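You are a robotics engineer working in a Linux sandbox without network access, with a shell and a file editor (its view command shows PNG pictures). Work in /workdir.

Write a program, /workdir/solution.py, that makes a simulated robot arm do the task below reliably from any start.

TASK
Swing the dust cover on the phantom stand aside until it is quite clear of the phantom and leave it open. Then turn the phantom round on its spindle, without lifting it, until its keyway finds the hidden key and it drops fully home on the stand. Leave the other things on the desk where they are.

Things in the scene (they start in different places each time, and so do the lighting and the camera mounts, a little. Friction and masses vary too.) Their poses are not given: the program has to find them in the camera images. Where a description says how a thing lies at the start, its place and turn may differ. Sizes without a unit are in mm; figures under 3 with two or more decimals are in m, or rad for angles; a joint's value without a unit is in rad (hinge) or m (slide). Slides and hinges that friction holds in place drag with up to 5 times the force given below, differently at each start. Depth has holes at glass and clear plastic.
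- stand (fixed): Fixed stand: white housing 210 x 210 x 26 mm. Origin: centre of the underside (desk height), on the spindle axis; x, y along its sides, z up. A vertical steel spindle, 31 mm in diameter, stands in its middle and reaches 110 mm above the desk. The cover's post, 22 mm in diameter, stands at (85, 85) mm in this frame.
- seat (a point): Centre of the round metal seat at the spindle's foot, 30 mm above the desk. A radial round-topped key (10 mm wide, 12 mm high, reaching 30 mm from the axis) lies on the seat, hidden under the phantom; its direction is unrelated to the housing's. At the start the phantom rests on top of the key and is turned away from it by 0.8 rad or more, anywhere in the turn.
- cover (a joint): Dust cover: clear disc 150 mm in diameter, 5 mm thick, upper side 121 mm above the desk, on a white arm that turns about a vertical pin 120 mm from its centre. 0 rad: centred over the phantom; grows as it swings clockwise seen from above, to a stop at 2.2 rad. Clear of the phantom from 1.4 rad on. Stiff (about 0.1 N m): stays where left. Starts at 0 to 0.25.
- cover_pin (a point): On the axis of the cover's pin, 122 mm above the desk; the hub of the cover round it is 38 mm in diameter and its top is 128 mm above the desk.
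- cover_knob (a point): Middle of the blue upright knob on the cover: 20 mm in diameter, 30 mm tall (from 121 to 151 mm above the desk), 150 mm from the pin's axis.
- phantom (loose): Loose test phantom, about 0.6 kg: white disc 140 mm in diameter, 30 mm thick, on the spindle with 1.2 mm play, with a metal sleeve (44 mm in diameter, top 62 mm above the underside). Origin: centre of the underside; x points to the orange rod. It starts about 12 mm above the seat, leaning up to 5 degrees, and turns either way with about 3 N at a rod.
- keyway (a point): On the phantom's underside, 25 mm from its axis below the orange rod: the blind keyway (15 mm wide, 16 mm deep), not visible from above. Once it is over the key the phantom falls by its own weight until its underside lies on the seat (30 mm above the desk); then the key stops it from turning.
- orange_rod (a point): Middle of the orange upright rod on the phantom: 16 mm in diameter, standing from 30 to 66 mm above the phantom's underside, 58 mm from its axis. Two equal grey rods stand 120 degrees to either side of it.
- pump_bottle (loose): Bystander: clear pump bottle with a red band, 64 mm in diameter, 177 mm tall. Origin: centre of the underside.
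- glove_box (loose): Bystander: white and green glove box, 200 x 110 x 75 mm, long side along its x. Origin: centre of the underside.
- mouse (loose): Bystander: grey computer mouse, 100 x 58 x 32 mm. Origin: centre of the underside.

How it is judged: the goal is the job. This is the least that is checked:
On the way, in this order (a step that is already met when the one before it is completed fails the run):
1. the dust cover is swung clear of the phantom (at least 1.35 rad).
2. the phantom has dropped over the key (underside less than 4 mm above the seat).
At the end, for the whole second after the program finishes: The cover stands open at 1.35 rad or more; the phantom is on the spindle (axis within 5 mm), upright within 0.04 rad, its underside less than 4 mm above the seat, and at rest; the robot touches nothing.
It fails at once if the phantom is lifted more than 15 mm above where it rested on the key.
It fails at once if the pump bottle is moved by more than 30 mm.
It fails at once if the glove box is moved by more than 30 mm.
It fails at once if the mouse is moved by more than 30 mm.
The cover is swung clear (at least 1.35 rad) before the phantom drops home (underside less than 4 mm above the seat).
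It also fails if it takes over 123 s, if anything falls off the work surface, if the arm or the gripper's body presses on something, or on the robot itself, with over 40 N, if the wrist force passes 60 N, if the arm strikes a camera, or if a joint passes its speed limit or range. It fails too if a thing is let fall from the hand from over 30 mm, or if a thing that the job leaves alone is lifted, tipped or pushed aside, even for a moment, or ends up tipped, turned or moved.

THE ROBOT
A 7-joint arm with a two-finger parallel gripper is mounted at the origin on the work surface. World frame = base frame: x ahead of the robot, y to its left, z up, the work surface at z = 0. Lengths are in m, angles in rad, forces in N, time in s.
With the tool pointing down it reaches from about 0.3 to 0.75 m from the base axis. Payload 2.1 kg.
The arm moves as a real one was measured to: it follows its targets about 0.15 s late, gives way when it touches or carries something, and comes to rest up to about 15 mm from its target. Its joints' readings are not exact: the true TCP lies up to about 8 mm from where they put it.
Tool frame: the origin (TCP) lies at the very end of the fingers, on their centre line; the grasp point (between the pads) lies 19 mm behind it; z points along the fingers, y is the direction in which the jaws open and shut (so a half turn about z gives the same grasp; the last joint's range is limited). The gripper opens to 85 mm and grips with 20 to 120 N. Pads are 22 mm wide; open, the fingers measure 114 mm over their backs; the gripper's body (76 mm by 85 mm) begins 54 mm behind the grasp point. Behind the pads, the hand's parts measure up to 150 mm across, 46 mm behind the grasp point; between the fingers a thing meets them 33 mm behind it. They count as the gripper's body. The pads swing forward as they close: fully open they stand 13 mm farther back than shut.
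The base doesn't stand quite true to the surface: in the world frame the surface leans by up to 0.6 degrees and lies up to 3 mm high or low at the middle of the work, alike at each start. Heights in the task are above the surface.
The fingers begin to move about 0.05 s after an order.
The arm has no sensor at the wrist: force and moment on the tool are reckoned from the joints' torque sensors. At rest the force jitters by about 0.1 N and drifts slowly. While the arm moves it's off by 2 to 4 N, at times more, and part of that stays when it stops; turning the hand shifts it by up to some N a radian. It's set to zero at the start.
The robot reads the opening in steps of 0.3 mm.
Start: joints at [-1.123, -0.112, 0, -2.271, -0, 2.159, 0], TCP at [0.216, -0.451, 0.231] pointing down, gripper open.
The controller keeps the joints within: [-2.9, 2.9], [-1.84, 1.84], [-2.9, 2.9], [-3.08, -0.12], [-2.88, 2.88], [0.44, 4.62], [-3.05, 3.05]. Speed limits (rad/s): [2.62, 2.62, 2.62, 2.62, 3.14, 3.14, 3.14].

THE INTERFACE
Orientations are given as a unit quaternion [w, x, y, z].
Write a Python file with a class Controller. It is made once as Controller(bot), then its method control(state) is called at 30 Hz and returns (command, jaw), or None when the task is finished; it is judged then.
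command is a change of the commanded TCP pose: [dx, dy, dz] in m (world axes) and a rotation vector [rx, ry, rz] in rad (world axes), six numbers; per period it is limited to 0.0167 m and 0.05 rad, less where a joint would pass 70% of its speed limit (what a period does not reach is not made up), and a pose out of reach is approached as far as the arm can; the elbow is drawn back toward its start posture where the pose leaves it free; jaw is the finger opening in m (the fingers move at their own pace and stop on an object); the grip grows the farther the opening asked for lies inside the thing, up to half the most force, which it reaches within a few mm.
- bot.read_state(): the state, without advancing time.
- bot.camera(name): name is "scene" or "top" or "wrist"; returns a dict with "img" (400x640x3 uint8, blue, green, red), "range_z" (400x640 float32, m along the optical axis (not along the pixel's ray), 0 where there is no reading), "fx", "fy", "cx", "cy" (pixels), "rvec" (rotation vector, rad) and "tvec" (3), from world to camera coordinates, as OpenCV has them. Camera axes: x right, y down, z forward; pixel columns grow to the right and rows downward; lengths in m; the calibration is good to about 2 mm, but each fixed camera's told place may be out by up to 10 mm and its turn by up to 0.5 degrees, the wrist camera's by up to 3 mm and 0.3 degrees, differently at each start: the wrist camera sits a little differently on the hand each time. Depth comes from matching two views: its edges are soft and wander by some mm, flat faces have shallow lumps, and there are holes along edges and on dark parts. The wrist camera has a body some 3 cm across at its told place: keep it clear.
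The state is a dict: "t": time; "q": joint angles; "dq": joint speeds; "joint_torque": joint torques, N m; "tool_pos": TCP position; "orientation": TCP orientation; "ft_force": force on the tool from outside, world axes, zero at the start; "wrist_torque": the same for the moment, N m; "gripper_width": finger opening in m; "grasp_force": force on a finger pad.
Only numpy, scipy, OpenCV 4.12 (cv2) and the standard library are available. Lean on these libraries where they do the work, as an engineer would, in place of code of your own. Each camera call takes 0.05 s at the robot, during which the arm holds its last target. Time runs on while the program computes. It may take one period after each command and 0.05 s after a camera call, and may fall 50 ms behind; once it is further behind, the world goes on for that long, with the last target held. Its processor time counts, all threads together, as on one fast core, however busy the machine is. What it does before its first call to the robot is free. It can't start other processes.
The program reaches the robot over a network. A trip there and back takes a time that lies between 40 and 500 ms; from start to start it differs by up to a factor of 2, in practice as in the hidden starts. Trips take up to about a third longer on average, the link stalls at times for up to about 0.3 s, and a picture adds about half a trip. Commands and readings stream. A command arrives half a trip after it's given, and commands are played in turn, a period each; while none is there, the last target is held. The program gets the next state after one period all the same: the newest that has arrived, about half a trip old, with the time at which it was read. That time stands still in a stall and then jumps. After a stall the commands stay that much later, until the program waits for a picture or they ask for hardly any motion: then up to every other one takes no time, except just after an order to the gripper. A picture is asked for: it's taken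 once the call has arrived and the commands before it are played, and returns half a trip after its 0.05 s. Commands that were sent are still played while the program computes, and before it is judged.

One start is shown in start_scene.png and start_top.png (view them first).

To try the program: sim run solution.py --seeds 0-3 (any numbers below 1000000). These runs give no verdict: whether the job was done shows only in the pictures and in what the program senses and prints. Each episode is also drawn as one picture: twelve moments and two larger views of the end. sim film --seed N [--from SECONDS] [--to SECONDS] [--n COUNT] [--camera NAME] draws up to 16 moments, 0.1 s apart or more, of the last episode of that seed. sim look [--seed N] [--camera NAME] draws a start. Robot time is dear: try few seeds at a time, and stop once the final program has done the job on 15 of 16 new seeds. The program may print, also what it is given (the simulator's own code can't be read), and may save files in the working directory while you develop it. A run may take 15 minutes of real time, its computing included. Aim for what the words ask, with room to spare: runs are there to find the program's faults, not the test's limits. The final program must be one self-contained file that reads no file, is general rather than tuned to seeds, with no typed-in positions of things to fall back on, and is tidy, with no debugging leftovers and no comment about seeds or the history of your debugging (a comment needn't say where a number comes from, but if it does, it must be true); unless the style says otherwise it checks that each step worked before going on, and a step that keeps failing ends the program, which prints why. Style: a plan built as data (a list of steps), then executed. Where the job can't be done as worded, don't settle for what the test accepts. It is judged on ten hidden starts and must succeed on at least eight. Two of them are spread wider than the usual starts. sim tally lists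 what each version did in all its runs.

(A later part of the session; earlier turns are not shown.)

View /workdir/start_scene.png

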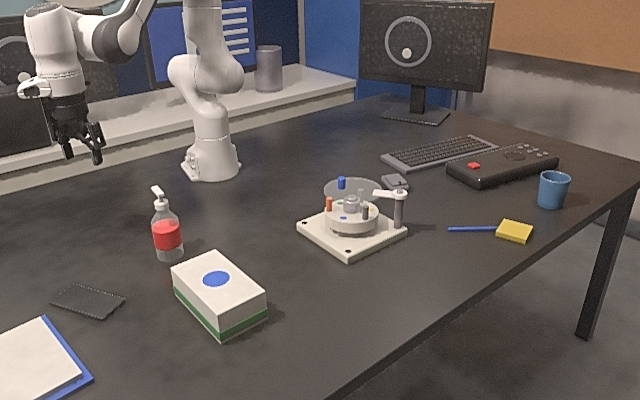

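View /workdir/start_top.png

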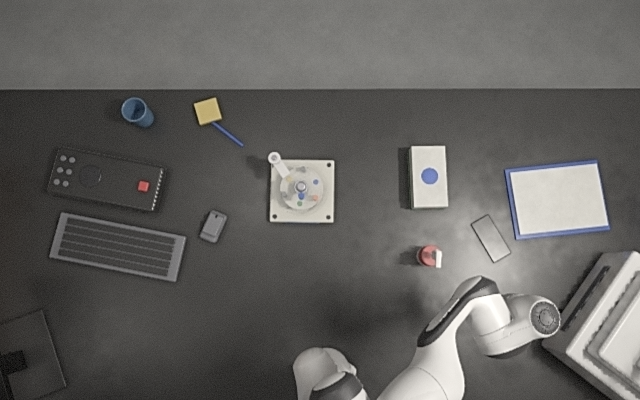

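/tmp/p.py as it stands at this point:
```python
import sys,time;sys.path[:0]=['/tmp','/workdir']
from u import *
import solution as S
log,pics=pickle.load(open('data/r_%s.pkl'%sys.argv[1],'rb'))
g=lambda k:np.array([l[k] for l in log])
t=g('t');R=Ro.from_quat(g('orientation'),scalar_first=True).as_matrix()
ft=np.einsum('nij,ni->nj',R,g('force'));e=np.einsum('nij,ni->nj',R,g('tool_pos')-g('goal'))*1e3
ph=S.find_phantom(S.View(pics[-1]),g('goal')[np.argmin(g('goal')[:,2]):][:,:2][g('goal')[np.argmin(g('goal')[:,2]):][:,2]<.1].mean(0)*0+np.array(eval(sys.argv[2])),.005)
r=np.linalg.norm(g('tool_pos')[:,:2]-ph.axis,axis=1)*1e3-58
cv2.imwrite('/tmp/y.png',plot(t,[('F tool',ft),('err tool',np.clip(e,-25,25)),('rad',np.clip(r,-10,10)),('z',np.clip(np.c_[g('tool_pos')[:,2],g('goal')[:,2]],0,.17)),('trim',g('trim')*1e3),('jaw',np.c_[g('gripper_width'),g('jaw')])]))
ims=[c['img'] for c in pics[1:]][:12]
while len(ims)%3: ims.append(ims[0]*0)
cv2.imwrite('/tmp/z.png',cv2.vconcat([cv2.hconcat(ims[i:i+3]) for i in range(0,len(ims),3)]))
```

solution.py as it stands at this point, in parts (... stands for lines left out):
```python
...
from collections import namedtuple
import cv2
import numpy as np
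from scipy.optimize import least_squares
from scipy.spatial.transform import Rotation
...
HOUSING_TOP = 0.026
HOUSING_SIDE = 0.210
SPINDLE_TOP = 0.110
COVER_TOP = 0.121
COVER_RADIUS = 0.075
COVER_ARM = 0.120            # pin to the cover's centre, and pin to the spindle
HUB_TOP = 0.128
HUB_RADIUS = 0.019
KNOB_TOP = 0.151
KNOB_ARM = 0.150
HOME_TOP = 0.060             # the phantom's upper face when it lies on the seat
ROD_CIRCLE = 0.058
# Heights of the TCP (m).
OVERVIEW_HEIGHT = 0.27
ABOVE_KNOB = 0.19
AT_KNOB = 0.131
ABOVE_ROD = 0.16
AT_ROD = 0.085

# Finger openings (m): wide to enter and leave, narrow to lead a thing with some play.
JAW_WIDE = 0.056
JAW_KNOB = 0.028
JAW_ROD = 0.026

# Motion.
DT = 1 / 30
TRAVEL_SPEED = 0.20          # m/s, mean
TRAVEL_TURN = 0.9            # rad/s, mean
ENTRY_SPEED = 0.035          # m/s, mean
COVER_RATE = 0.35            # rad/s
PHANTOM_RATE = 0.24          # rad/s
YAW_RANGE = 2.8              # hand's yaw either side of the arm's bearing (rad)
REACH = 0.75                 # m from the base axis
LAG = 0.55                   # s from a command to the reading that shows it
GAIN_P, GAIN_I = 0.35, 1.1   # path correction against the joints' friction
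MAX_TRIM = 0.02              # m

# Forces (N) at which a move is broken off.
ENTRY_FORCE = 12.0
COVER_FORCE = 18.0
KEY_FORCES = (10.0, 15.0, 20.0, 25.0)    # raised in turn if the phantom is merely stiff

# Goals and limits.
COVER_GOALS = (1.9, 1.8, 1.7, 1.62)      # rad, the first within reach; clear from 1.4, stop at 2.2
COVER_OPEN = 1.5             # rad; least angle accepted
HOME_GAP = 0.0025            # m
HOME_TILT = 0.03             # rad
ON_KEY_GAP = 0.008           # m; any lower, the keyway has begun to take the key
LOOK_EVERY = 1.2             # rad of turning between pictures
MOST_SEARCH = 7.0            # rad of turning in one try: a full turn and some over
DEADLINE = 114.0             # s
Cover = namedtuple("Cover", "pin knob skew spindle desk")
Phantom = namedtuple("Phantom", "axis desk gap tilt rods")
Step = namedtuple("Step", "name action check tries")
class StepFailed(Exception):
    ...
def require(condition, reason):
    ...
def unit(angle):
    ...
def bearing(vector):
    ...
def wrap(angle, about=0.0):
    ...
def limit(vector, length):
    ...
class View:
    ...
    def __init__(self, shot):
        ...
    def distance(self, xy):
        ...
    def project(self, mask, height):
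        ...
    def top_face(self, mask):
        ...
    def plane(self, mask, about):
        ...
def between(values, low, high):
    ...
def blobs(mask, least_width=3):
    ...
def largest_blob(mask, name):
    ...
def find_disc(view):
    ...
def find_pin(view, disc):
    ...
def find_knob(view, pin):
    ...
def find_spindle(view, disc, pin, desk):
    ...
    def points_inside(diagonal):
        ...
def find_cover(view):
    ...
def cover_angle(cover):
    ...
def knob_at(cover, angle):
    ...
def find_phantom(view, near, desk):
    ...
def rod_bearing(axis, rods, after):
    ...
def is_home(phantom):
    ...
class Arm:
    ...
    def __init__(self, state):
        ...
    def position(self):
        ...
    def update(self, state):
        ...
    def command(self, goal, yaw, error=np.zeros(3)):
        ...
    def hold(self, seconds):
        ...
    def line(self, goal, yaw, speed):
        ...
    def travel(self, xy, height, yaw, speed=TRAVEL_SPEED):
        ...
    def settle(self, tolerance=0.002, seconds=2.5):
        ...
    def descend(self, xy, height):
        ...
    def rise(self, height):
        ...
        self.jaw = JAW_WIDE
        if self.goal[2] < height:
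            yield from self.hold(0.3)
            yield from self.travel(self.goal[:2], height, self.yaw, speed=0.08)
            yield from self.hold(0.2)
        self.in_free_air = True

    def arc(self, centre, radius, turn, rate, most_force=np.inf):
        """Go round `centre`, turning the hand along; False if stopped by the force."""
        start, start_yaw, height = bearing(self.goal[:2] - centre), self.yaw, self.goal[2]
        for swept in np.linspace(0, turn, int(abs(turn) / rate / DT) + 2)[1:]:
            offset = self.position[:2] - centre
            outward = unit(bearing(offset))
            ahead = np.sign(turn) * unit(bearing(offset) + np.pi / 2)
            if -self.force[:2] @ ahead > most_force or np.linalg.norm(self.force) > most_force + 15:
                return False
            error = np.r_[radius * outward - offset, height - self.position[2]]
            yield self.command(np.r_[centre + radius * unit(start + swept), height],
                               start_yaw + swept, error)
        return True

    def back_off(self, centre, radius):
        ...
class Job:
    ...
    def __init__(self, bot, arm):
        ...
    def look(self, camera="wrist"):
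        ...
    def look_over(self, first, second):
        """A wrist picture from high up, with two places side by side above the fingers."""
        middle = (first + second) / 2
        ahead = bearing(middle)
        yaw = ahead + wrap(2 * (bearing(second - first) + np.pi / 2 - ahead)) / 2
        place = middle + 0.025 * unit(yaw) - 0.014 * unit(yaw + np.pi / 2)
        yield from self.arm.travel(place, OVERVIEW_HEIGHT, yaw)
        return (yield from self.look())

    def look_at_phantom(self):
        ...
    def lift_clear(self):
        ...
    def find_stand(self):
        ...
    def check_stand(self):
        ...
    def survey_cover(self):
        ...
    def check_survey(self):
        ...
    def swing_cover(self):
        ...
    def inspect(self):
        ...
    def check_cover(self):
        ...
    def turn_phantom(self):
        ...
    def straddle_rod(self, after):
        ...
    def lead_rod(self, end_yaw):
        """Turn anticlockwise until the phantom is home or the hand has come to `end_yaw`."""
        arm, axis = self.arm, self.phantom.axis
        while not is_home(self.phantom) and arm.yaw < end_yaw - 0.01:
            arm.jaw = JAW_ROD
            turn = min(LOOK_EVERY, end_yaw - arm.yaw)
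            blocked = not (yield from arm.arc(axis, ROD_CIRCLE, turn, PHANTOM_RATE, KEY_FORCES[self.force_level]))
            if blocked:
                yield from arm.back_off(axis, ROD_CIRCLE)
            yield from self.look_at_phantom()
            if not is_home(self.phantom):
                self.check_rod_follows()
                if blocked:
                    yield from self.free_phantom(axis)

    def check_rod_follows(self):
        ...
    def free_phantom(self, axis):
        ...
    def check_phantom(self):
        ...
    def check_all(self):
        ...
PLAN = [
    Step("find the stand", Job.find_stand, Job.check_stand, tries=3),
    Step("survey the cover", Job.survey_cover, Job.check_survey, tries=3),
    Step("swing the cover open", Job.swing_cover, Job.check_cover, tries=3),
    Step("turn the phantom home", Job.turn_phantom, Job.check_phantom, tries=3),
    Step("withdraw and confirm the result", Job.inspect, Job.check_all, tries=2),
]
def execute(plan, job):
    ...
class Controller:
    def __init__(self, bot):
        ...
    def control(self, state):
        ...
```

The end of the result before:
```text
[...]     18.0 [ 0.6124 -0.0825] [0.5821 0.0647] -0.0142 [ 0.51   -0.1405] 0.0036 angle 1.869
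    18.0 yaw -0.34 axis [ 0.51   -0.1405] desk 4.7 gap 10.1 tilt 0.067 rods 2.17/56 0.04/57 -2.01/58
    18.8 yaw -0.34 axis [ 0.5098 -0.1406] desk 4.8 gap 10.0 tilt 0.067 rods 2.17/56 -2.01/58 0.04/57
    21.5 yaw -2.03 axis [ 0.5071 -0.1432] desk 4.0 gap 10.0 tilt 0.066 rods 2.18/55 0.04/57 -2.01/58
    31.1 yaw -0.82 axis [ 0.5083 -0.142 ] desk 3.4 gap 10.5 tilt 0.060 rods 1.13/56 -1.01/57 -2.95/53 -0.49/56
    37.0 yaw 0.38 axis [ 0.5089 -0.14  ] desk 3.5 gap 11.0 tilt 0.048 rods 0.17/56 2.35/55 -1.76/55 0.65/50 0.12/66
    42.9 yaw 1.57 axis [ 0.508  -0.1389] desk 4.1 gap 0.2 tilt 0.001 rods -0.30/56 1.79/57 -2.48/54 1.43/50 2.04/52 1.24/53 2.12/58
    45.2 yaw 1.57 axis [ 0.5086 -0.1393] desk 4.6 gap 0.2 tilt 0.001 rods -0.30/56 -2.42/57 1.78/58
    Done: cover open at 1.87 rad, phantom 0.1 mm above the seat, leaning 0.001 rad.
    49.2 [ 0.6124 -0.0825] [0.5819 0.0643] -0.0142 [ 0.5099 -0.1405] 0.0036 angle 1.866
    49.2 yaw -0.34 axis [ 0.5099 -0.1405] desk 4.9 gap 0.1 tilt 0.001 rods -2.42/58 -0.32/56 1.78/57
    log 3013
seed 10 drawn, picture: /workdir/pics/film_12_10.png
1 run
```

```bash
cd /workdir; python3 /tmp/p.py 3013 0.509,-0.14; sim film --seed 73 --from 22 --to 34 --n 12 --camera scene
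```

View /tmp/y.png

View /tmp/z.png

View /workdir/pics/film_11_73.png

```text
picture: /workdir/pics/part_0_73.png
```

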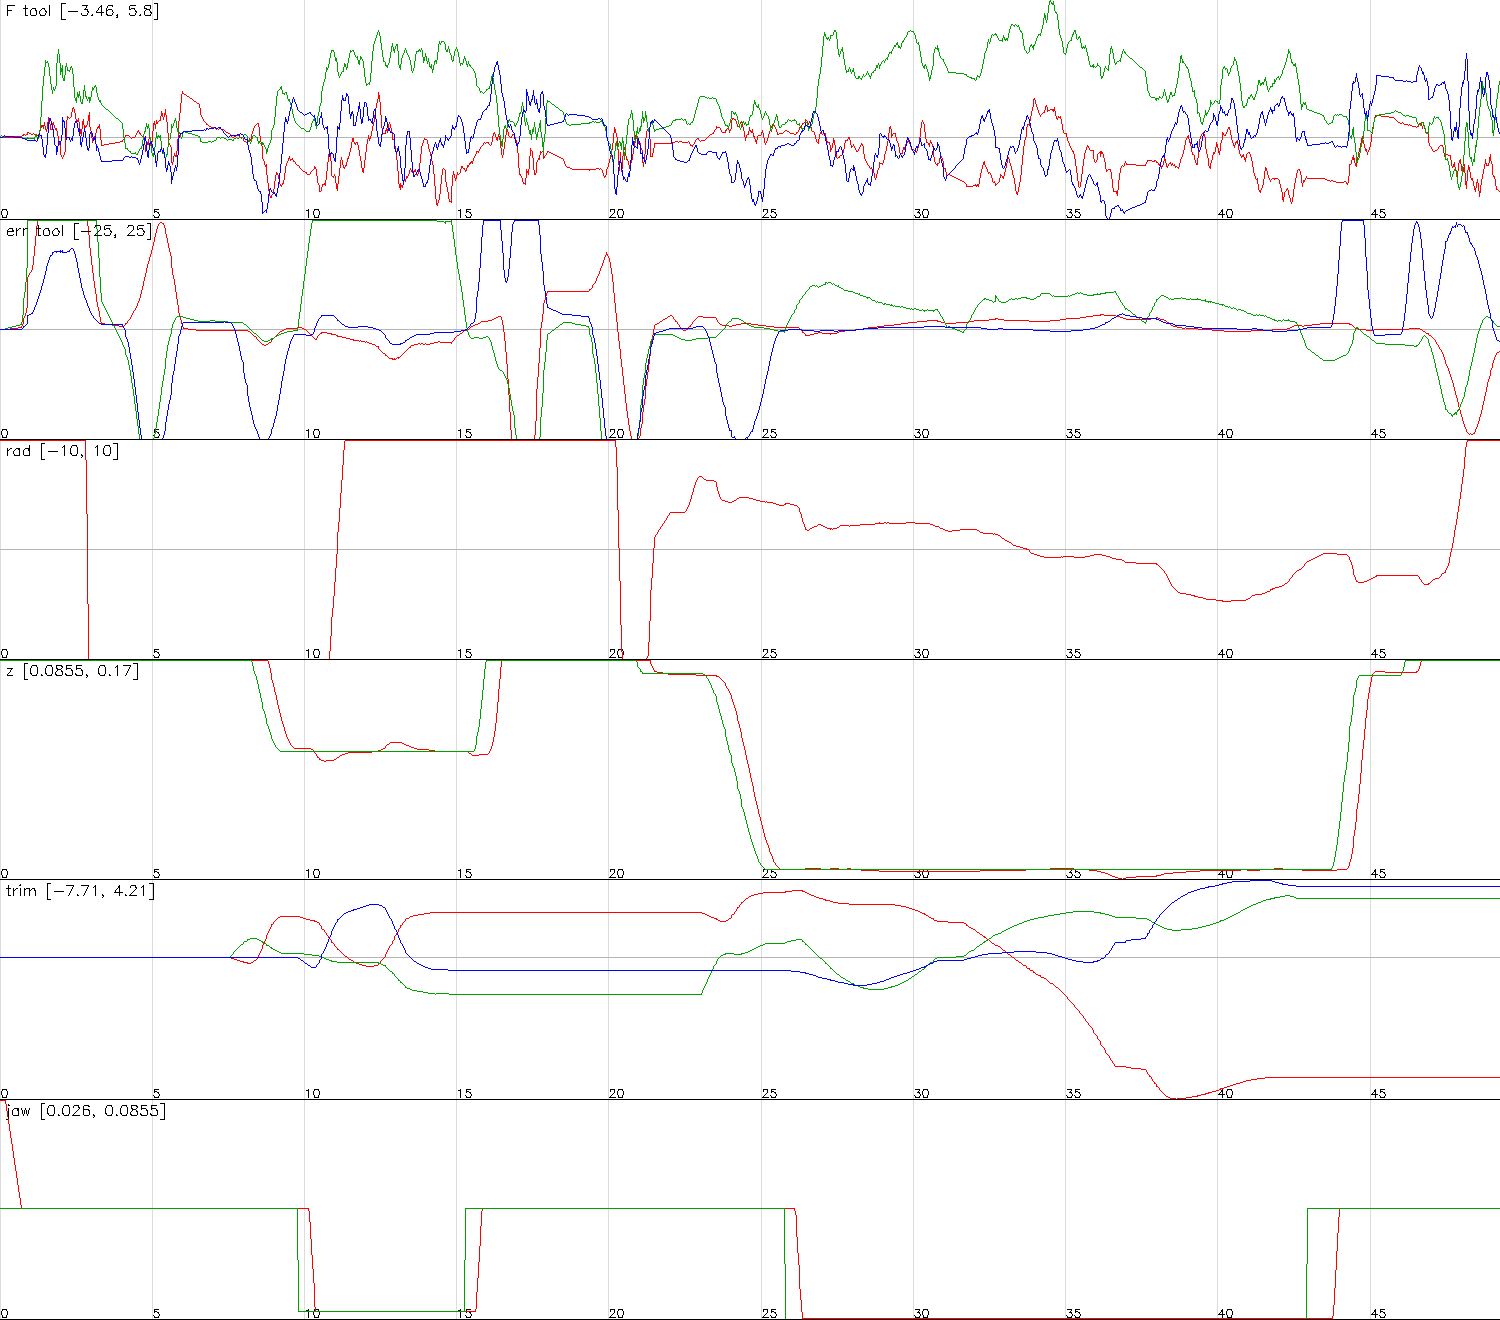

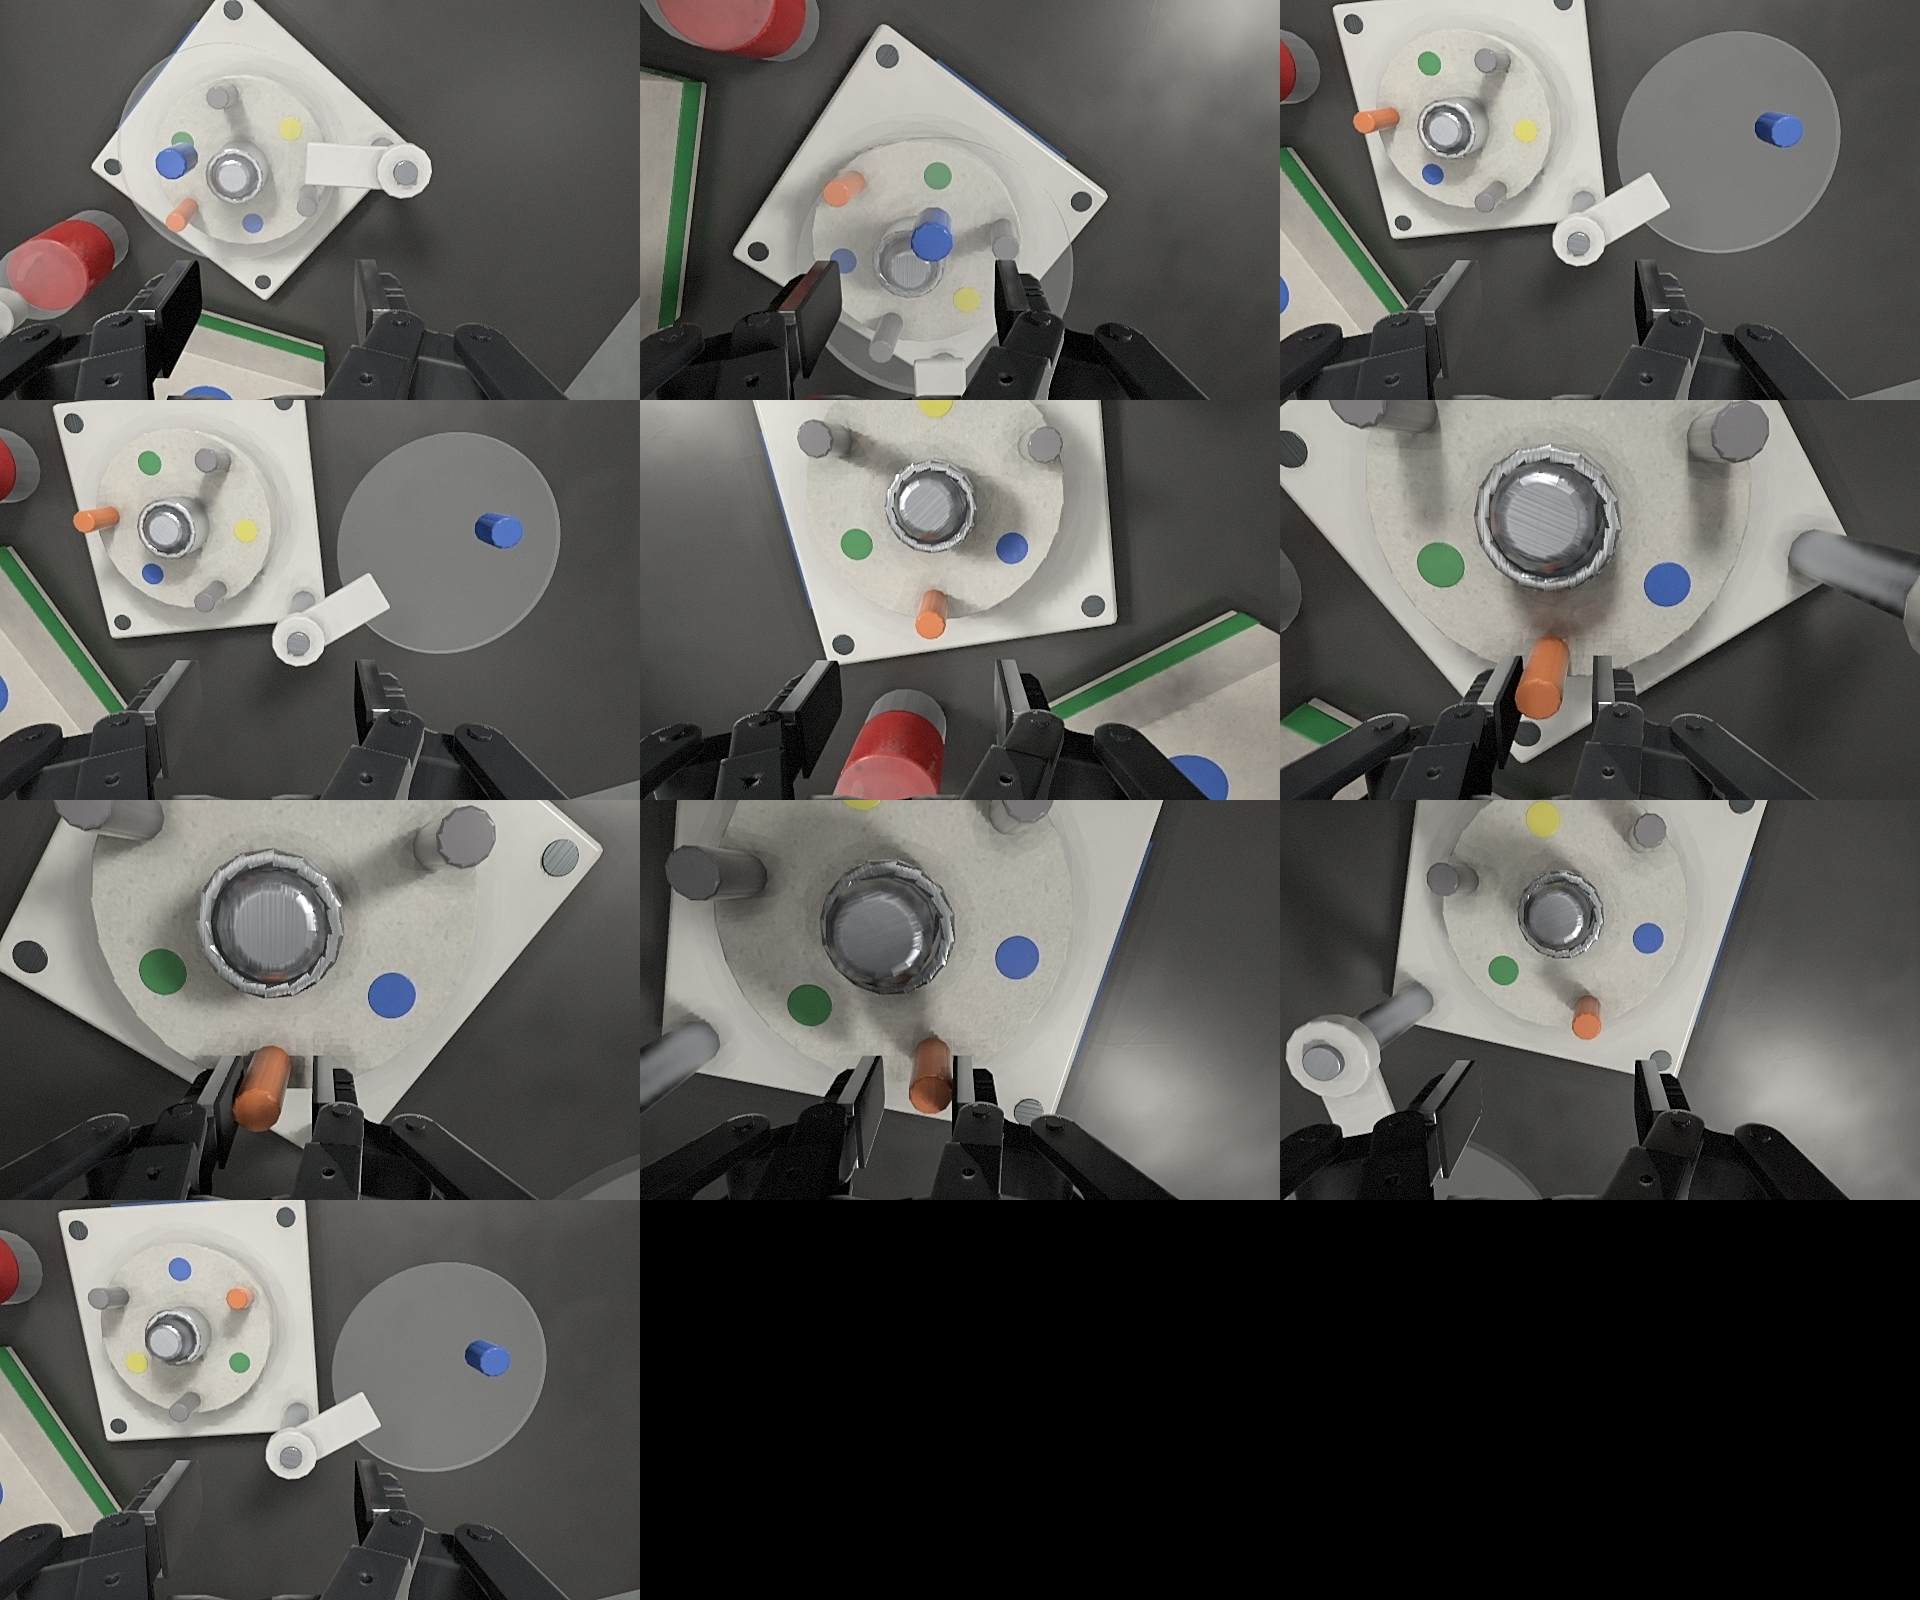

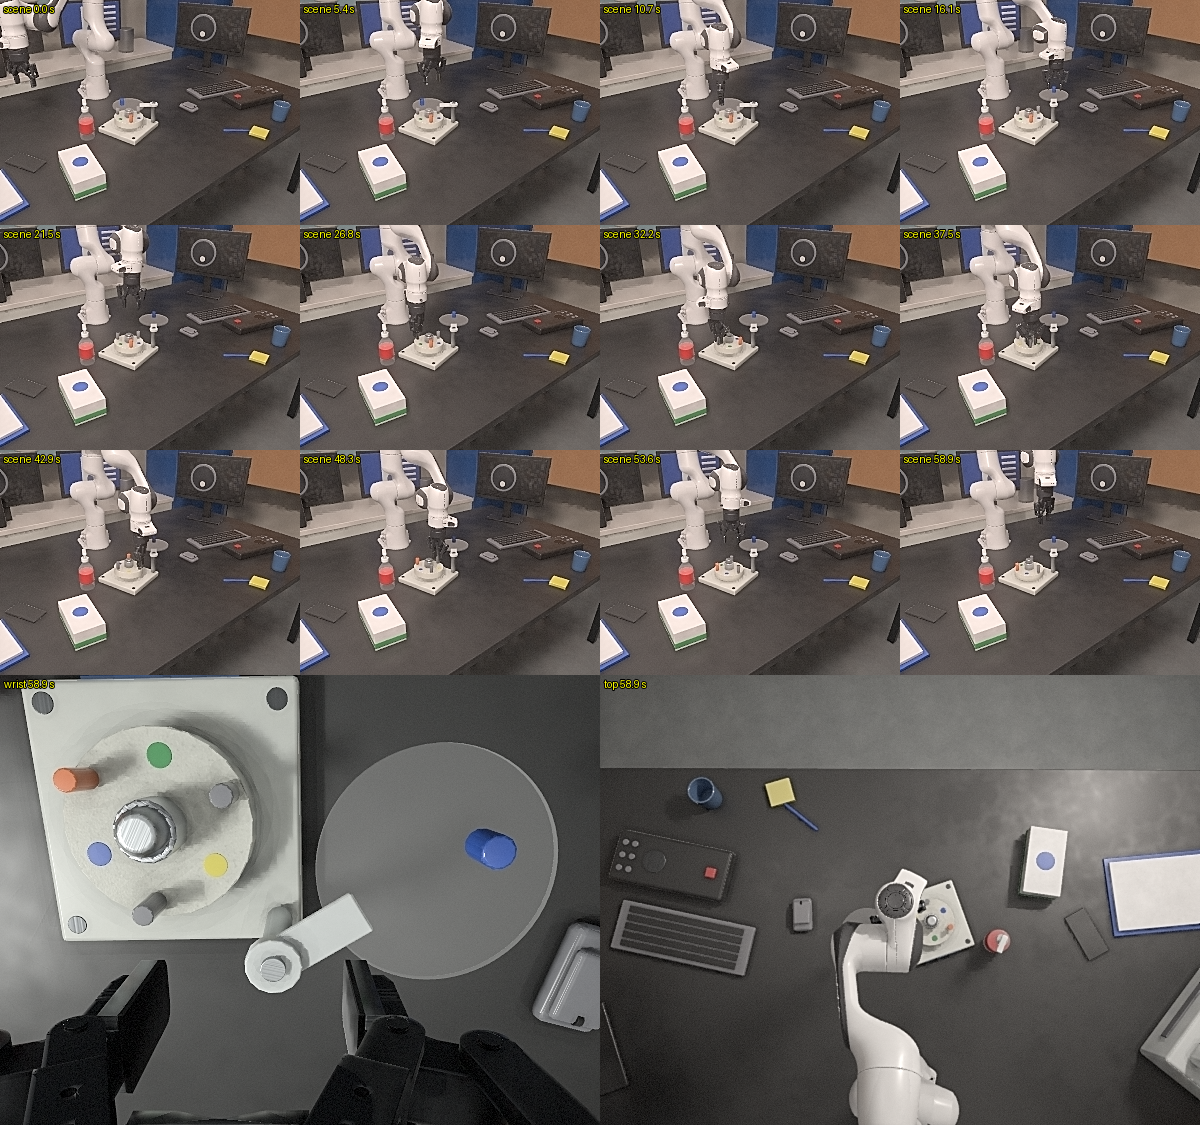

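```bash
cd /workdir; python3 - <<'E'
s=open('solution.py').read()
def rep(a,b):
    global s
    assert s.count(a)==1,a
    s=s.replace(a,b)
rep('''# Finger openings''','''# From the middle of an overview to the TCP, along and across the hand (m).
OVERVIEW_OFFSET = (0.025, -0.014)

# Finger openings''')
rep("place = middle + 0.025 * unit(yaw) - 0.014 * unit(yaw + np.pi / 2)","place = middle + np.c_[unit(yaw), unit(yaw + np.pi / 2)] @ OVERVIEW_OFFSET")
rep('''            blocked = not (yield from arm.arc(axis, ROD_CIRCLE, turn, PHANTOM_RATE, KEY_FORCES[self.force_level]))
''','''            most_force = KEY_FORCES[self.force_level]
            blocked = not (yield from arm.arc(axis, ROD_CIRCLE, turn, PHANTOM_RATE, most_force))
''')
rep('''            if -self.force[:2] @ ahead > most_force or np.linalg.norm(self.force) > most_force + 15:
''','''            resistance = -self.force[:2] @ ahead
            if resistance > most_force or np.linalg.norm(self.force) > most_force + SIDE_FORCE:
''')
rep("most_force=np.inf):","most_force=np.inf):")
rep('''is merely stiff
''','''is merely stiff
SIDE_FORCE = 10.0            # allowed on top of these for the force in any direction
''')
rep("""with two places side by side above the fingers.""","""with two places along its width, clear of the fingers.""")
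open('solution.py','w').write(s)
E
cat solution.py; awk 'length>110' solution.py
```

```bash
cd /workdir; sim run solution.py --seeds 1000-1003
```

```text
"""Swing the dust cover aside, then turn the phantom until it drops over the hidden key.

Nothing is clamped. The knob, and later one rod of the phantom, stands loosely between the
pads while the hand goes round the pivot, so the phantom is always free to fall. The key is
felt as a rise in force; the drop itself is confirmed with the wrist camera.
"""
from collections import namedtuple

import cv2
import numpy as np
from scipy.optimize import least_squares
from scipy.spatial.transform import Rotation

# Sizes of the things (m); heights are above the desk.
HOUSING_TOP = 0.026
HOUSING_SIDE = 0.210
SPINDLE_TOP = 0.110
COVER_TOP = 0.121
COVER_RADIUS = 0.075
COVER_ARM = 0.120            # pin to the cover's centre, and pin to the spindle
HUB_TOP = 0.128
HUB_RADIUS = 0.019
KNOB_TOP = 0.151
KNOB_ARM = 0.150
HOME_TOP = 0.060             # the phantom's upper face when it lies on the seat
ROD_CIRCLE = 0.058

# Heights of the TCP (m).
OVERVIEW_HEIGHT = 0.27
ABOVE_KNOB = 0.19
AT_KNOB = 0.131
ABOVE_ROD = 0.16
AT_ROD = 0.085

# From the middle of an overview to the TCP, along and across the hand (m).
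OVERVIEW_OFFSET = (0.025, -0.014)

# Finger openings (m): wide to enter and leave, narrow to lead a thing with some play.
JAW_WIDE = 0.056
JAW_KNOB = 0.028
JAW_ROD = 0.026

# Motion.
DT = 1 / 30
TRAVEL_SPEED = 0.20          # m/s, mean
TRAVEL_TURN = 0.9            # rad/s, mean
ENTRY_SPEED = 0.035          # m/s, mean
COVER_RATE = 0.35            # rad/s
PHANTOM_RATE = 0.24          # rad/s
YAW_RANGE = 2.8              # hand's yaw either side of the arm's bearing (rad)
REACH = 0.75                 # m from the base axis
LAG = 0.55                   # s from a command to the reading that shows it
GAIN_P, GAIN_I = 0.35, 1.1   # path correction against the joints' friction
MAX_TRIM = 0.02              # m

# Forces (N) at which a move is broken off.
ENTRY_FORCE = 12.0
COVER_FORCE = 18.0
KEY_FORCES = (10.0, 15.0, 20.0, 25.0)    # raised in turn if the phantom is merely stiff
SIDE_FORCE = 10.0            # allowed on top of these for the force in any direction

# Goals and limits.
COVER_GOALS = (1.9, 1.8, 1.7, 1.62)      # rad, the first within reach; clear from 1.4, stop at 2.2
COVER_OPEN = 1.5             # rad; least angle accepted
HOME_GAP = 0.0025            # m
HOME_TILT = 0.03             # rad
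ON_KEY_GAP = 0.008           # m; any lower, the keyway has begun to take the key
LOOK_EVERY = 1.2             # rad of turning between pictures
MOST_SEARCH = 7.0            # rad of turning in one try: a full turn and some over
DEADLINE = 114.0             # s

Cover = namedtuple("Cover", "pin knob skew spindle desk")
Phantom = namedtuple("Phantom", "axis desk gap tilt rods")
Step = namedtuple("Step", "name action check tries")


class StepFailed(Exception):
    """A step did not work; the message says why."""


def require(condition, reason):
    if not condition:
        raise StepFailed(reason)


def unit(angle):
    return np.array([np.cos(angle), np.sin(angle)])


def bearing(vector):
    return np.arctan2(vector[1], vector[0])


def wrap(angle, about=0.0):
    return (angle - about + np.pi) % (2 * np.pi) - np.pi + about


def limit(vector, length):
    return vector * min(1.0, length / max(np.linalg.norm(vector), 1e-12))


# ---------------------------------------------------------------- perception

class View:
    """A depth picture with a world point for each pixel (NaN where depth is missing)."""

    def __init__(self, shot):
        depth = shot["range_z"]
        rotation = cv2.Rodrigues(np.asarray(shot["rvec"], float))[0]
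        v, u = np.indices(depth.shape)
        self.origin = -rotation.T @ np.ravel(shot["tvec"])
        self.rays = np.dstack([(u - shot["cx"]) / shot["fx"], (v - shot["cy"]) / shot["fy"],
                               np.ones(depth.shape)]) @ rotation
        self.holes = depth <= 0
        points = self.origin + self.rays * np.where(self.holes, np.nan, depth)[..., None]
        self.xy, self.z = points[..., :2], points[..., 2]

    def distance(self, xy):
        return np.hypot(self.xy[..., 0] - xy[0], self.xy[..., 1] - xy[1])

    def project(self, mask, height):
        """Where the rays of the masked pixels meet a level plane."""
        rays = self.rays[mask]
        return self.origin[:2] + rays[:, :2] * (height - self.origin[2]) / rays[:, 2:]

    def top_face(self, mask):
        """Centre and height of the upper face of an upright cylinder."""
        upper = mask & (self.z > np.percentile(self.z[mask], 75) - 0.004)
        return self.xy[upper].mean(axis=0), np.median(self.z[upper])

    def plane(self, mask, about):
        """Robust plane through the masked points: height at `about`, and slope."""
        xy, z = self.xy[mask] - about, self.z[mask]
        thin = slice(None, None, len(z) // 1500 + 1)
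        terms, z = np.c_[np.ones(len(z)), xy][thin], z[thin]
        fit = least_squares(lambda p: terms @ p - z, [np.median(z), 0.0, 0.0], lambda p: terms,
                            loss="cauchy", f_scale=0.001).x
        return fit[0], fit[1:]


def between(values, low, high):
    return (values > low) & (values < high)


def blobs(mask, least_width=3):
    """Connected parts of a mask, largest first, without specks and thin edge lines."""
    kernel = np.ones((least_width, least_width), np.uint8)
    opened = cv2.morphologyEx(mask.astype(np.uint8), cv2.MORPH_OPEN, kernel)
    _, labels, stats, _ = cv2.connectedComponentsWithStats(opened)
    order = 1 + np.argsort(-stats[1:, cv2.CC_STAT_AREA])
    return [labels == label for label in order[:8]]


def largest_blob(mask, name):
    parts = blobs(mask)
    require(parts, f"the {name} is not in view")
    return parts[0]


def find_disc(view):
    """Centre of the clear cover, which shows as a round hole in the depth."""
    for hole in blobs(view.holes, least_width=9):
        centre, radius = cv2.minEnclosingCircle(view.project(hole, COVER_TOP).astype(np.float32))
        if abs(radius - COVER_RADIUS) < 0.012:
            return np.array(centre)
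    raise StepFailed("the cover is not in view")


def find_pin(view, disc):
    """The head of the pin, which is the highest part of the hub."""
    ring = abs(view.distance(disc) - COVER_ARM) < HUB_RADIUS + 0.003
    hub = largest_blob(ring & (abs(view.z - HUB_TOP) < 0.025), "cover's hub")
    return view.xy[hub & (view.z > np.percentile(view.z[hub], 93) - 0.002)].mean(axis=0)


def find_knob(view, pin):
    """Centre and height of the knob's top."""
    ring = abs(view.distance(pin) - KNOB_ARM) < 0.022
    return view.top_face(largest_blob(ring & (abs(view.z - KNOB_TOP) < 0.02), "knob"))


def find_spindle(view, disc, pin, desk):
    """The cover hides the spindle: turn the housing's square about the pin until it fits."""
    points = view.xy[(abs(view.z - desk - HOUSING_TOP) < 0.006) & (view.distance(disc) < 0.2)]
    require(len(points) > 500, "the housing is not in view")

    def points_inside(diagonal):
        sides = np.c_[unit(diagonal + np.pi / 4), unit(diagonal - np.pi / 4)]
        local = (points[::4] - pin - COVER_ARM * unit(diagonal)) @ sides
        return np.sum(abs(local).max(axis=1) < HOUSING_SIDE / 2)

    diagonal = max(bearing(disc - pin) + np.arange(-0.1, 0.8, 0.01), key=points_inside)
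    return pin + COVER_ARM * unit(diagonal)


def find_cover(view):
    """Measure the shut cover; `skew` is the knob's bearing from the pin less the disc's."""
    disc = find_disc(view)
    pin = find_pin(view, disc)
    knob, knob_top = find_knob(view, pin)
    desk = knob_top - KNOB_TOP
    skew = wrap(bearing(knob - pin) - bearing(disc - pin))
    return Cover(pin, knob, skew, find_spindle(view, disc, pin, desk), desk)


def cover_angle(cover):
    return wrap(bearing(cover.spindle - cover.pin) - bearing(cover.knob - cover.pin) + cover.skew)


def knob_at(cover, angle):
    return cover.pin + KNOB_ARM * unit(bearing(cover.spindle - cover.pin) + cover.skew - angle)


def find_phantom(view, near, desk):
    """Measure the uncovered phantom, whose axis is within about 30 mm of `near`."""
    tall = between(view.z - desk, HOME_TOP + 0.024, SPINDLE_TOP + 0.008)
    sleeves = [part for part in blobs(tall & (view.distance(near) < 0.06))
               if np.ptp(view.xy[part], axis=0).min() > 0.03]
    require(sleeves, "the spindle is not in view")
    core = sleeves[0] & (view.distance(np.median(view.xy[sleeves[0]], axis=0)) < 0.012)
    require(core.any(), "the spindle's top is not in view")
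    axis = view.xy[sleeves[0] & (view.z > np.median(view.z[core]) - 0.003)].mean(axis=0)

    radius = view.distance(axis)
    face = between(radius, 0.03, 0.065) & between(view.z - desk, HOME_TOP - 0.008, HOME_TOP + 0.022)
    housing = between(radius, 0.075, 0.105) & (abs(view.z - desk - HOUSING_TOP) < 0.008)
    require(min(face.sum(), housing.sum()) > 500, "too little of the phantom or stand is in view")
    face_top, face_slope = view.plane(face, axis)
    housing_top, housing_slope = view.plane(housing, axis)
    desk = housing_top - HOUSING_TOP

    rod_mask = between(view.z - face_top, 0.022, 0.044) & (abs(radius - ROD_CIRCLE) < 0.013)
    rods = [view.top_face(part)[0] for part in blobs(rod_mask, least_width=7)]
    return Phantom(axis, desk, face_top - desk - HOME_TOP,
                   np.linalg.norm(face_slope - housing_slope), rods)


def rod_bearing(axis, rods, after):
    """Bearing of the first rod anticlockwise from `after`; the rods are a third of a turn apart."""
    require(rods, "no rod is in view")
    tripled = sum(unit(3 * bearing(rod - axis)) for rod in rods)
    return after + (bearing(tripled) / 3 - after) % (2 * np.pi / 3)


def is_home(phantom):
    return abs(phantom.gap) < HOME_GAP and phantom.tilt < HOME_TILT


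# -------------------------------------------------------------------- motion

class Arm:
    """Moves of the downward hand, as generators that yield one command per period."""

    def __init__(self, state):
        self.state = state
        self.sent_position = self.goal = self.position
        self.sent_rotation = self.rotation = Rotation.from_quat(state["orientation"], scalar_first=True)
        self.start_axes = self.rotation.as_matrix()[:, :2]
        self.yaw = bearing(self.start_axes[:, 0])
        self.jaw = JAW_WIDE
        self.trim = np.zeros(3)
        self.fresh = True
        self.in_free_air = True
        self.force = np.zeros(3)
        self.bias_normal, self.bias_sum = np.eye(2), np.zeros(2)

    @property
    def position(self):
        return np.array(self.state["tool_pos"])

    def update(self, state):
        """Take a reading. The force has an offset that turns with the hand: fit it in free air."""
        self.fresh = state["t"] > self.state["t"]
        self.state = state
        self.rotation = Rotation.from_quat(state["orientation"], scalar_first=True)
        turned = self.rotation.as_matrix()[:, :2] - self.start_axes
        if self.in_free_air:
            self.bias_normal += turned.T @ turned
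            self.bias_sum += turned.T @ state["ft_force"]
        force = state["ft_force"] - turned @ np.linalg.solve(self.bias_normal, self.bias_sum)
        self.force += 0.4 * (force - self.force)

    def command(self, goal, yaw, error=np.zeros(3)):
        """One period's command toward a pose, corrected for the measured path error."""
        self.goal, self.yaw = goal, yaw
        if self.fresh:
            self.trim = limit(self.trim + GAIN_I * DT * error, MAX_TRIM)
        shift = limit(goal + self.trim + GAIN_P * error - self.sent_position, 0.016)
        wanted = Rotation.from_euler("xz", [np.pi, yaw])
        turn = limit((wanted * self.sent_rotation.inv()).as_rotvec(), 0.049)
        self.sent_position = self.sent_position + shift
        self.sent_rotation = Rotation.from_rotvec(turn) * self.sent_rotation
        return np.r_[shift, turn], self.jaw

    def hold(self, seconds):
        for _ in range(round(seconds / DT)):
            yield self.command(self.goal, self.yaw)

    def line(self, goal, yaw, speed):
        """The poses of a smooth straight move, one for each period."""
        start, start_yaw = self.goal, self.yaw
        seconds = max(np.linalg.norm(goal - start) / speed, abs(yaw - start_yaw) / TRAVEL_TURN, 0.5)
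        for part in np.linspace(0, 1, int(seconds / DT) + 2)[1:]:
            eased = part * part * (3 - 2 * part)
            yield start + eased * (goal - start), start_yaw + eased * (yaw - start_yaw)

    def travel(self, xy, height, yaw, speed=TRAVEL_SPEED):
        for pose in self.line(np.r_[xy, height], yaw, speed):
            yield self.command(*pose)

    def settle(self, tolerance=0.002, seconds=2.5):
        for _ in range(round(seconds / DT)):
            error = self.goal - self.position
            if np.linalg.norm(error) < tolerance:
                return
            yield self.command(self.goal, self.yaw, error)
        require(np.linalg.norm(error) < 3 * tolerance, "the arm does not reach its target")

    def descend(self, xy, height):
        """Lower the open fingers to either side of an upright thing."""
        yield from self.travel(xy, self.goal[2], self.yaw)
        yield from self.hold(LAG)
        self.in_free_air = False
        unloaded = self.force[2]
        for goal, yaw in self.line(np.r_[xy, height], self.yaw, ENTRY_SPEED):
            require(self.force[2] - unloaded < ENTRY_FORCE, "the fingers landed on something")
            yield self.command(goal, yaw, np.r_[xy - self.position[:2], 0.0])
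        yield from self.hold(LAG)
        require(self.force[2] - unloaded < ENTRY_FORCE, "the fingers landed on something")
        yield from self.settle()

    def rise(self, height):
        """Open the fingers and draw them straight up."""
        self.jaw = JAW_WIDE
        if self.goal[2] < height:
            yield from self.hold(0.3)
            yield from self.travel(self.goal[:2], height, self.yaw, speed=0.08)
            yield from self.hold(0.2)
        self.in_free_air = True

    def arc(self, centre, radius, turn, rate, most_force=np.inf):
        """Go round `centre`, turning the hand along; False if stopped by the force."""
        start, start_yaw, height = bearing(self.goal[:2] - centre), self.yaw, self.goal[2]
        for swept in np.linspace(0, turn, int(abs(turn) / rate / DT) + 2)[1:]:
            offset = self.position[:2] - centre
            outward = unit(bearing(offset))
            ahead = np.sign(turn) * unit(bearing(offset) + np.pi / 2)
            resistance = -self.force[:2] @ ahead
            if resistance > most_force or np.linalg.norm(self.force) > most_force + SIDE_FORCE:
                return False
            error = np.r_[radius * outward - offset, height - self.position[2]]
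            yield self.command(np.r_[centre + radius * unit(start + swept), height],
                               start_yaw + swept, error)
        return True

    def back_off(self, centre, radius):
        """Take the load off: open the fingers and bring the target back to where the hand is."""
        self.jaw = JAW_WIDE
        lead = wrap(bearing(self.position[:2] - centre) - bearing(self.sent_position[:2] - centre))
        yield from self.arc(centre, radius, lead, rate=1.2)
        yield from self.hold(0.3)


# ------------------------------------------------------------------- the job

class Job:
    """The actions and checks that the plan is made of, and what they have found out."""

    def __init__(self, bot, arm):
        self.bot, self.arm = bot, arm
        self.rough_disc = self.rough_pin = None
        self.cover = None
        self.phantom = None
        self.force_level = 0

    def look(self, camera="wrist"):
        yield from self.arm.hold(0.35)
        return View(self.bot.camera(camera))

    def look_over(self, first, second):
        """A wrist picture from high up, with two places along its width, clear of the fingers."""
        middle = (first + second) / 2
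        ahead = bearing(middle)
        yaw = ahead + wrap(2 * (bearing(second - first) + np.pi / 2 - ahead)) / 2
        place = middle + np.c_[unit(yaw), unit(yaw + np.pi / 2)] @ OVERVIEW_OFFSET
        yield from self.arm.travel(place, OVERVIEW_HEIGHT, yaw)
        return (yield from self.look())

    def look_at_phantom(self):
        self.phantom = find_phantom((yield from self.look()), self.phantom.axis, self.phantom.desk)

    def lift_clear(self):
        yield from self.arm.rise(ABOVE_KNOB)

    def find_stand(self):
        view = yield from self.look("top")
        self.rough_disc = find_disc(view)
        self.rough_pin = find_pin(view, self.rough_disc)

    def check_stand(self):
        require(0.3 < np.linalg.norm(self.rough_disc) < REACH, "the stand is out of reach")

    def survey_cover(self):
        self.cover = find_cover((yield from self.look_over(self.rough_disc, self.rough_pin)))

    def check_survey(self):
        length = np.linalg.norm(self.cover.knob - self.cover.pin)
        require(abs(length - KNOB_ARM) < 0.006, f"knob and pin seem {length:.3f} m apart")

    def swing_cover(self):
        arm, cover = self.arm, self.cover
        goal = next((angle for angle in COVER_GOALS if np.linalg.norm(knob_at(cover, angle)) < REACH),
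                    COVER_GOALS[-1])
        turn = cover_angle(cover) - goal
        facing_pin = wrap(bearing(cover.pin - cover.knob), about=bearing(cover.pin) - turn / 2)
        yield from arm.travel(cover.knob, cover.desk + ABOVE_KNOB, facing_pin)
        knob, knob_top = find_knob((yield from self.look()), cover.pin)
        yield from arm.descend(knob, knob_top - KNOB_TOP + AT_KNOB)
        arm.jaw = JAW_KNOB
        radius = np.linalg.norm(knob - cover.pin)
        if not (yield from arm.arc(cover.pin, radius, turn, COVER_RATE, COVER_FORCE)):
            yield from arm.back_off(cover.pin, radius)
        yield from arm.hold(0.4)
        self.cover = cover._replace(knob=arm.goal[:2])
        yield from self.inspect()

    def inspect(self):
        """Lift the hand clear; measure the cover and, if it is uncovered, the phantom."""
        yield from self.lift_clear()
        view = yield from self.look_over(self.cover.spindle, self.cover.knob)
        self.cover = self.cover._replace(knob=find_knob(view, self.cover.pin)[0])
        self.check_cover()
        self.phantom = find_phantom(view, self.cover.spindle, self.cover.desk)
        self.cover = self.cover._replace(spindle=self.phantom.axis)

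    def check_cover(self):
        angle = cover_angle(self.cover)
        require(angle > COVER_OPEN, f"the cover stands at only {angle:.2f} rad")

    def turn_phantom(self):
        """The wrist cannot make a full turn, so go back for another rod when it runs out."""
        yield from self.look_at_phantom()
        searched = 0.0
        while not is_home(self.phantom) and searched < MOST_SEARCH:
            middle = bearing(self.phantom.axis)
            yield from self.straddle_rod(after=middle - YAW_RANGE)
            start_yaw = self.arm.yaw
            yield from self.lead_rod(min(middle + YAW_RANGE, start_yaw + MOST_SEARCH - searched + 0.1))
            searched += self.arm.yaw - start_yaw
            yield from self.arm.rise(self.phantom.desk + ABOVE_ROD)
            yield from self.look_at_phantom()

    def straddle_rod(self, after):
        """Put the fingers to either side of a rod, with the camera over the spindle."""
        phantom = self.phantom
        angle = rod_bearing(phantom.axis, phantom.rods, after)
        yield from self.arm.travel(phantom.axis + ROD_CIRCLE * unit(angle), phantom.desk + ABOVE_ROD, angle)
        yield from self.look_at_phantom()
        phantom = self.phantom
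        angle = rod_bearing(phantom.axis, phantom.rods, after=angle - np.pi / 3)
        yield from self.arm.descend(phantom.axis + ROD_CIRCLE * unit(angle), phantom.desk + AT_ROD)

    def lead_rod(self, end_yaw):
        """Turn anticlockwise until the phantom is home or the hand has come to `end_yaw`."""
        arm, axis = self.arm, self.phantom.axis
        while not is_home(self.phantom) and arm.yaw < end_yaw - 0.01:
            arm.jaw = JAW_ROD
            turn = min(LOOK_EVERY, end_yaw - arm.yaw)
            most_force = KEY_FORCES[self.force_level]
            blocked = not (yield from arm.arc(axis, ROD_CIRCLE, turn, PHANTOM_RATE, most_force))
            if blocked:
                yield from arm.back_off(axis, ROD_CIRCLE)
            yield from self.look_at_phantom()
            if not is_home(self.phantom):
                self.check_rod_follows()
                if blocked:
                    yield from self.free_phantom(axis)

    def check_rod_follows(self):
        """Judged by the other two rods, since the fingers may hide the one they lead."""
        axis, hand = self.phantom.axis, self.arm.position[:2]
        others = [rod for rod in self.phantom.rods if np.linalg.norm(rod - hand) > 0.05]
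        expected = bearing(hand - axis)
        if others:
            require(abs(rod_bearing(axis, others, expected - np.pi / 3) - expected) < 0.5,
                    "the rod has slipped from between the fingers")

    def free_phantom(self, axis):
        """It resists without being home: rock it back if it hangs on the key, else push harder."""
        if self.phantom.gap < ON_KEY_GAP:
            self.arm.jaw = JAW_ROD
            yield from self.arm.arc(axis, ROD_CIRCLE, -0.4, PHANTOM_RATE, KEY_FORCES[0])
            yield from self.arm.back_off(axis, ROD_CIRCLE)
            yield from self.look_at_phantom()
        if not is_home(self.phantom):
            require(self.force_level + 1 < len(KEY_FORCES), "the phantom is jammed")
            self.force_level += 1

    def check_phantom(self):
        require(is_home(self.phantom), f"the phantom is {self.phantom.gap * 1000:.1f} mm above the seat "
                                       f"and leans {self.phantom.tilt:.3f} rad")

    def check_all(self):
        self.check_cover()
        self.check_phantom()


PLAN = [
    Step("find the stand", Job.find_stand, Job.check_stand, tries=3),
    Step("survey the cover", Job.survey_cover, Job.check_survey, tries=3),
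    Step("swing the cover open", Job.swing_cover, Job.check_cover, tries=3),
    Step("turn the phantom home", Job.turn_phantom, Job.check_phantom, tries=3),
    Step("withdraw and confirm the result", Job.inspect, Job.check_all, tries=2),
]


def execute(plan, job):
    """Run each step until its check passes; end the program when one keeps failing."""
    for step in plan:
        for attempt in range(1, step.tries + 1):
            try:
                yield from step.action(job)
                step.check(job)
                break
            except StepFailed as reason:
                print(f"{step.name}, try {attempt} of {step.tries}: {reason}")
                yield from job.lift_clear()
        else:
            print(f"Giving up: could not {step.name}.")
            return
    print(f"Done: cover open at {cover_angle(job.cover):.2f} rad, phantom "
          f"{job.phantom.gap * 1000:.1f} mm above the seat, leaning {job.phantom.tilt:.3f} rad.")


class Controller:
    def __init__(self, bot):
        self.job = Job(bot, Arm(bot.read_state()))
        self.commands = execute(PLAN, self.job)
        self.out_of_time = False

    def control(self, state):
        self.job.arm.update(state)
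        if state["t"] > DEADLINE and not self.out_of_time:
            print("Giving up: out of time.")
            self.out_of_time = True
            self.commands = self.job.lift_clear()
        return next(self.commands, None)
```

```text
seed 1000: ran (60.05 s, 0.07 s of it while the program computed)
  peaks (forces smoothed over 0.04 s; joint_speed as a share of its limit): {'wrist_N': 14.75, 'joint_speed': 0.51}
  printed:
    Done: cover open at 1.83 rad, phantom 0.3 mm above the seat, leaning 0.001 rad.
seed 1001: ran (37.79 s, 0.07 s of it while the program computed)
  peaks (forces smoothed over 0.04 s; joint_speed as a share of its limit): {'wrist_N': 3.18, 'joint_speed': 0.5}
  printed:
    Done: cover open at 1.85 rad, phantom 0.3 mm above the seat, leaning 0.000 rad.
seed 1002: ran (56.61 s, 0.08 s of it while the program computed)
  peaks (forces smoothed over 0.04 s; joint_speed as a share of its limit): {'wrist_N': 14.56, 'joint_speed': 0.5}
  printed:
    Done: cover open at 1.85 rad, phantom 0.2 mm above the seat, leaning 0.001 rad.
seed 1003: ran (58.47 s, 0.08 s of it while the program computed)
  peaks (forces smoothed over 0.04 s; joint_speed as a share of its limit): {'wrist_N': 3.84, 'joint_speed': 0.51}
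  printed:
    Done: cover open at 1.87 rad, phantom 0.3 mm above the seat, leaning 0.001 rad.
seed 1000 drawn, picture: /workdir/pics/film_16_1000.png
seed 1001 drawn, picture: /workdir/pics/film_16_1001.png
seed 1002 drawn, picture: /workdir/pics/film_16_1002.png
seed 1003 drawn, picture: /workdir/pics/film_16_1003.png
4 run
```

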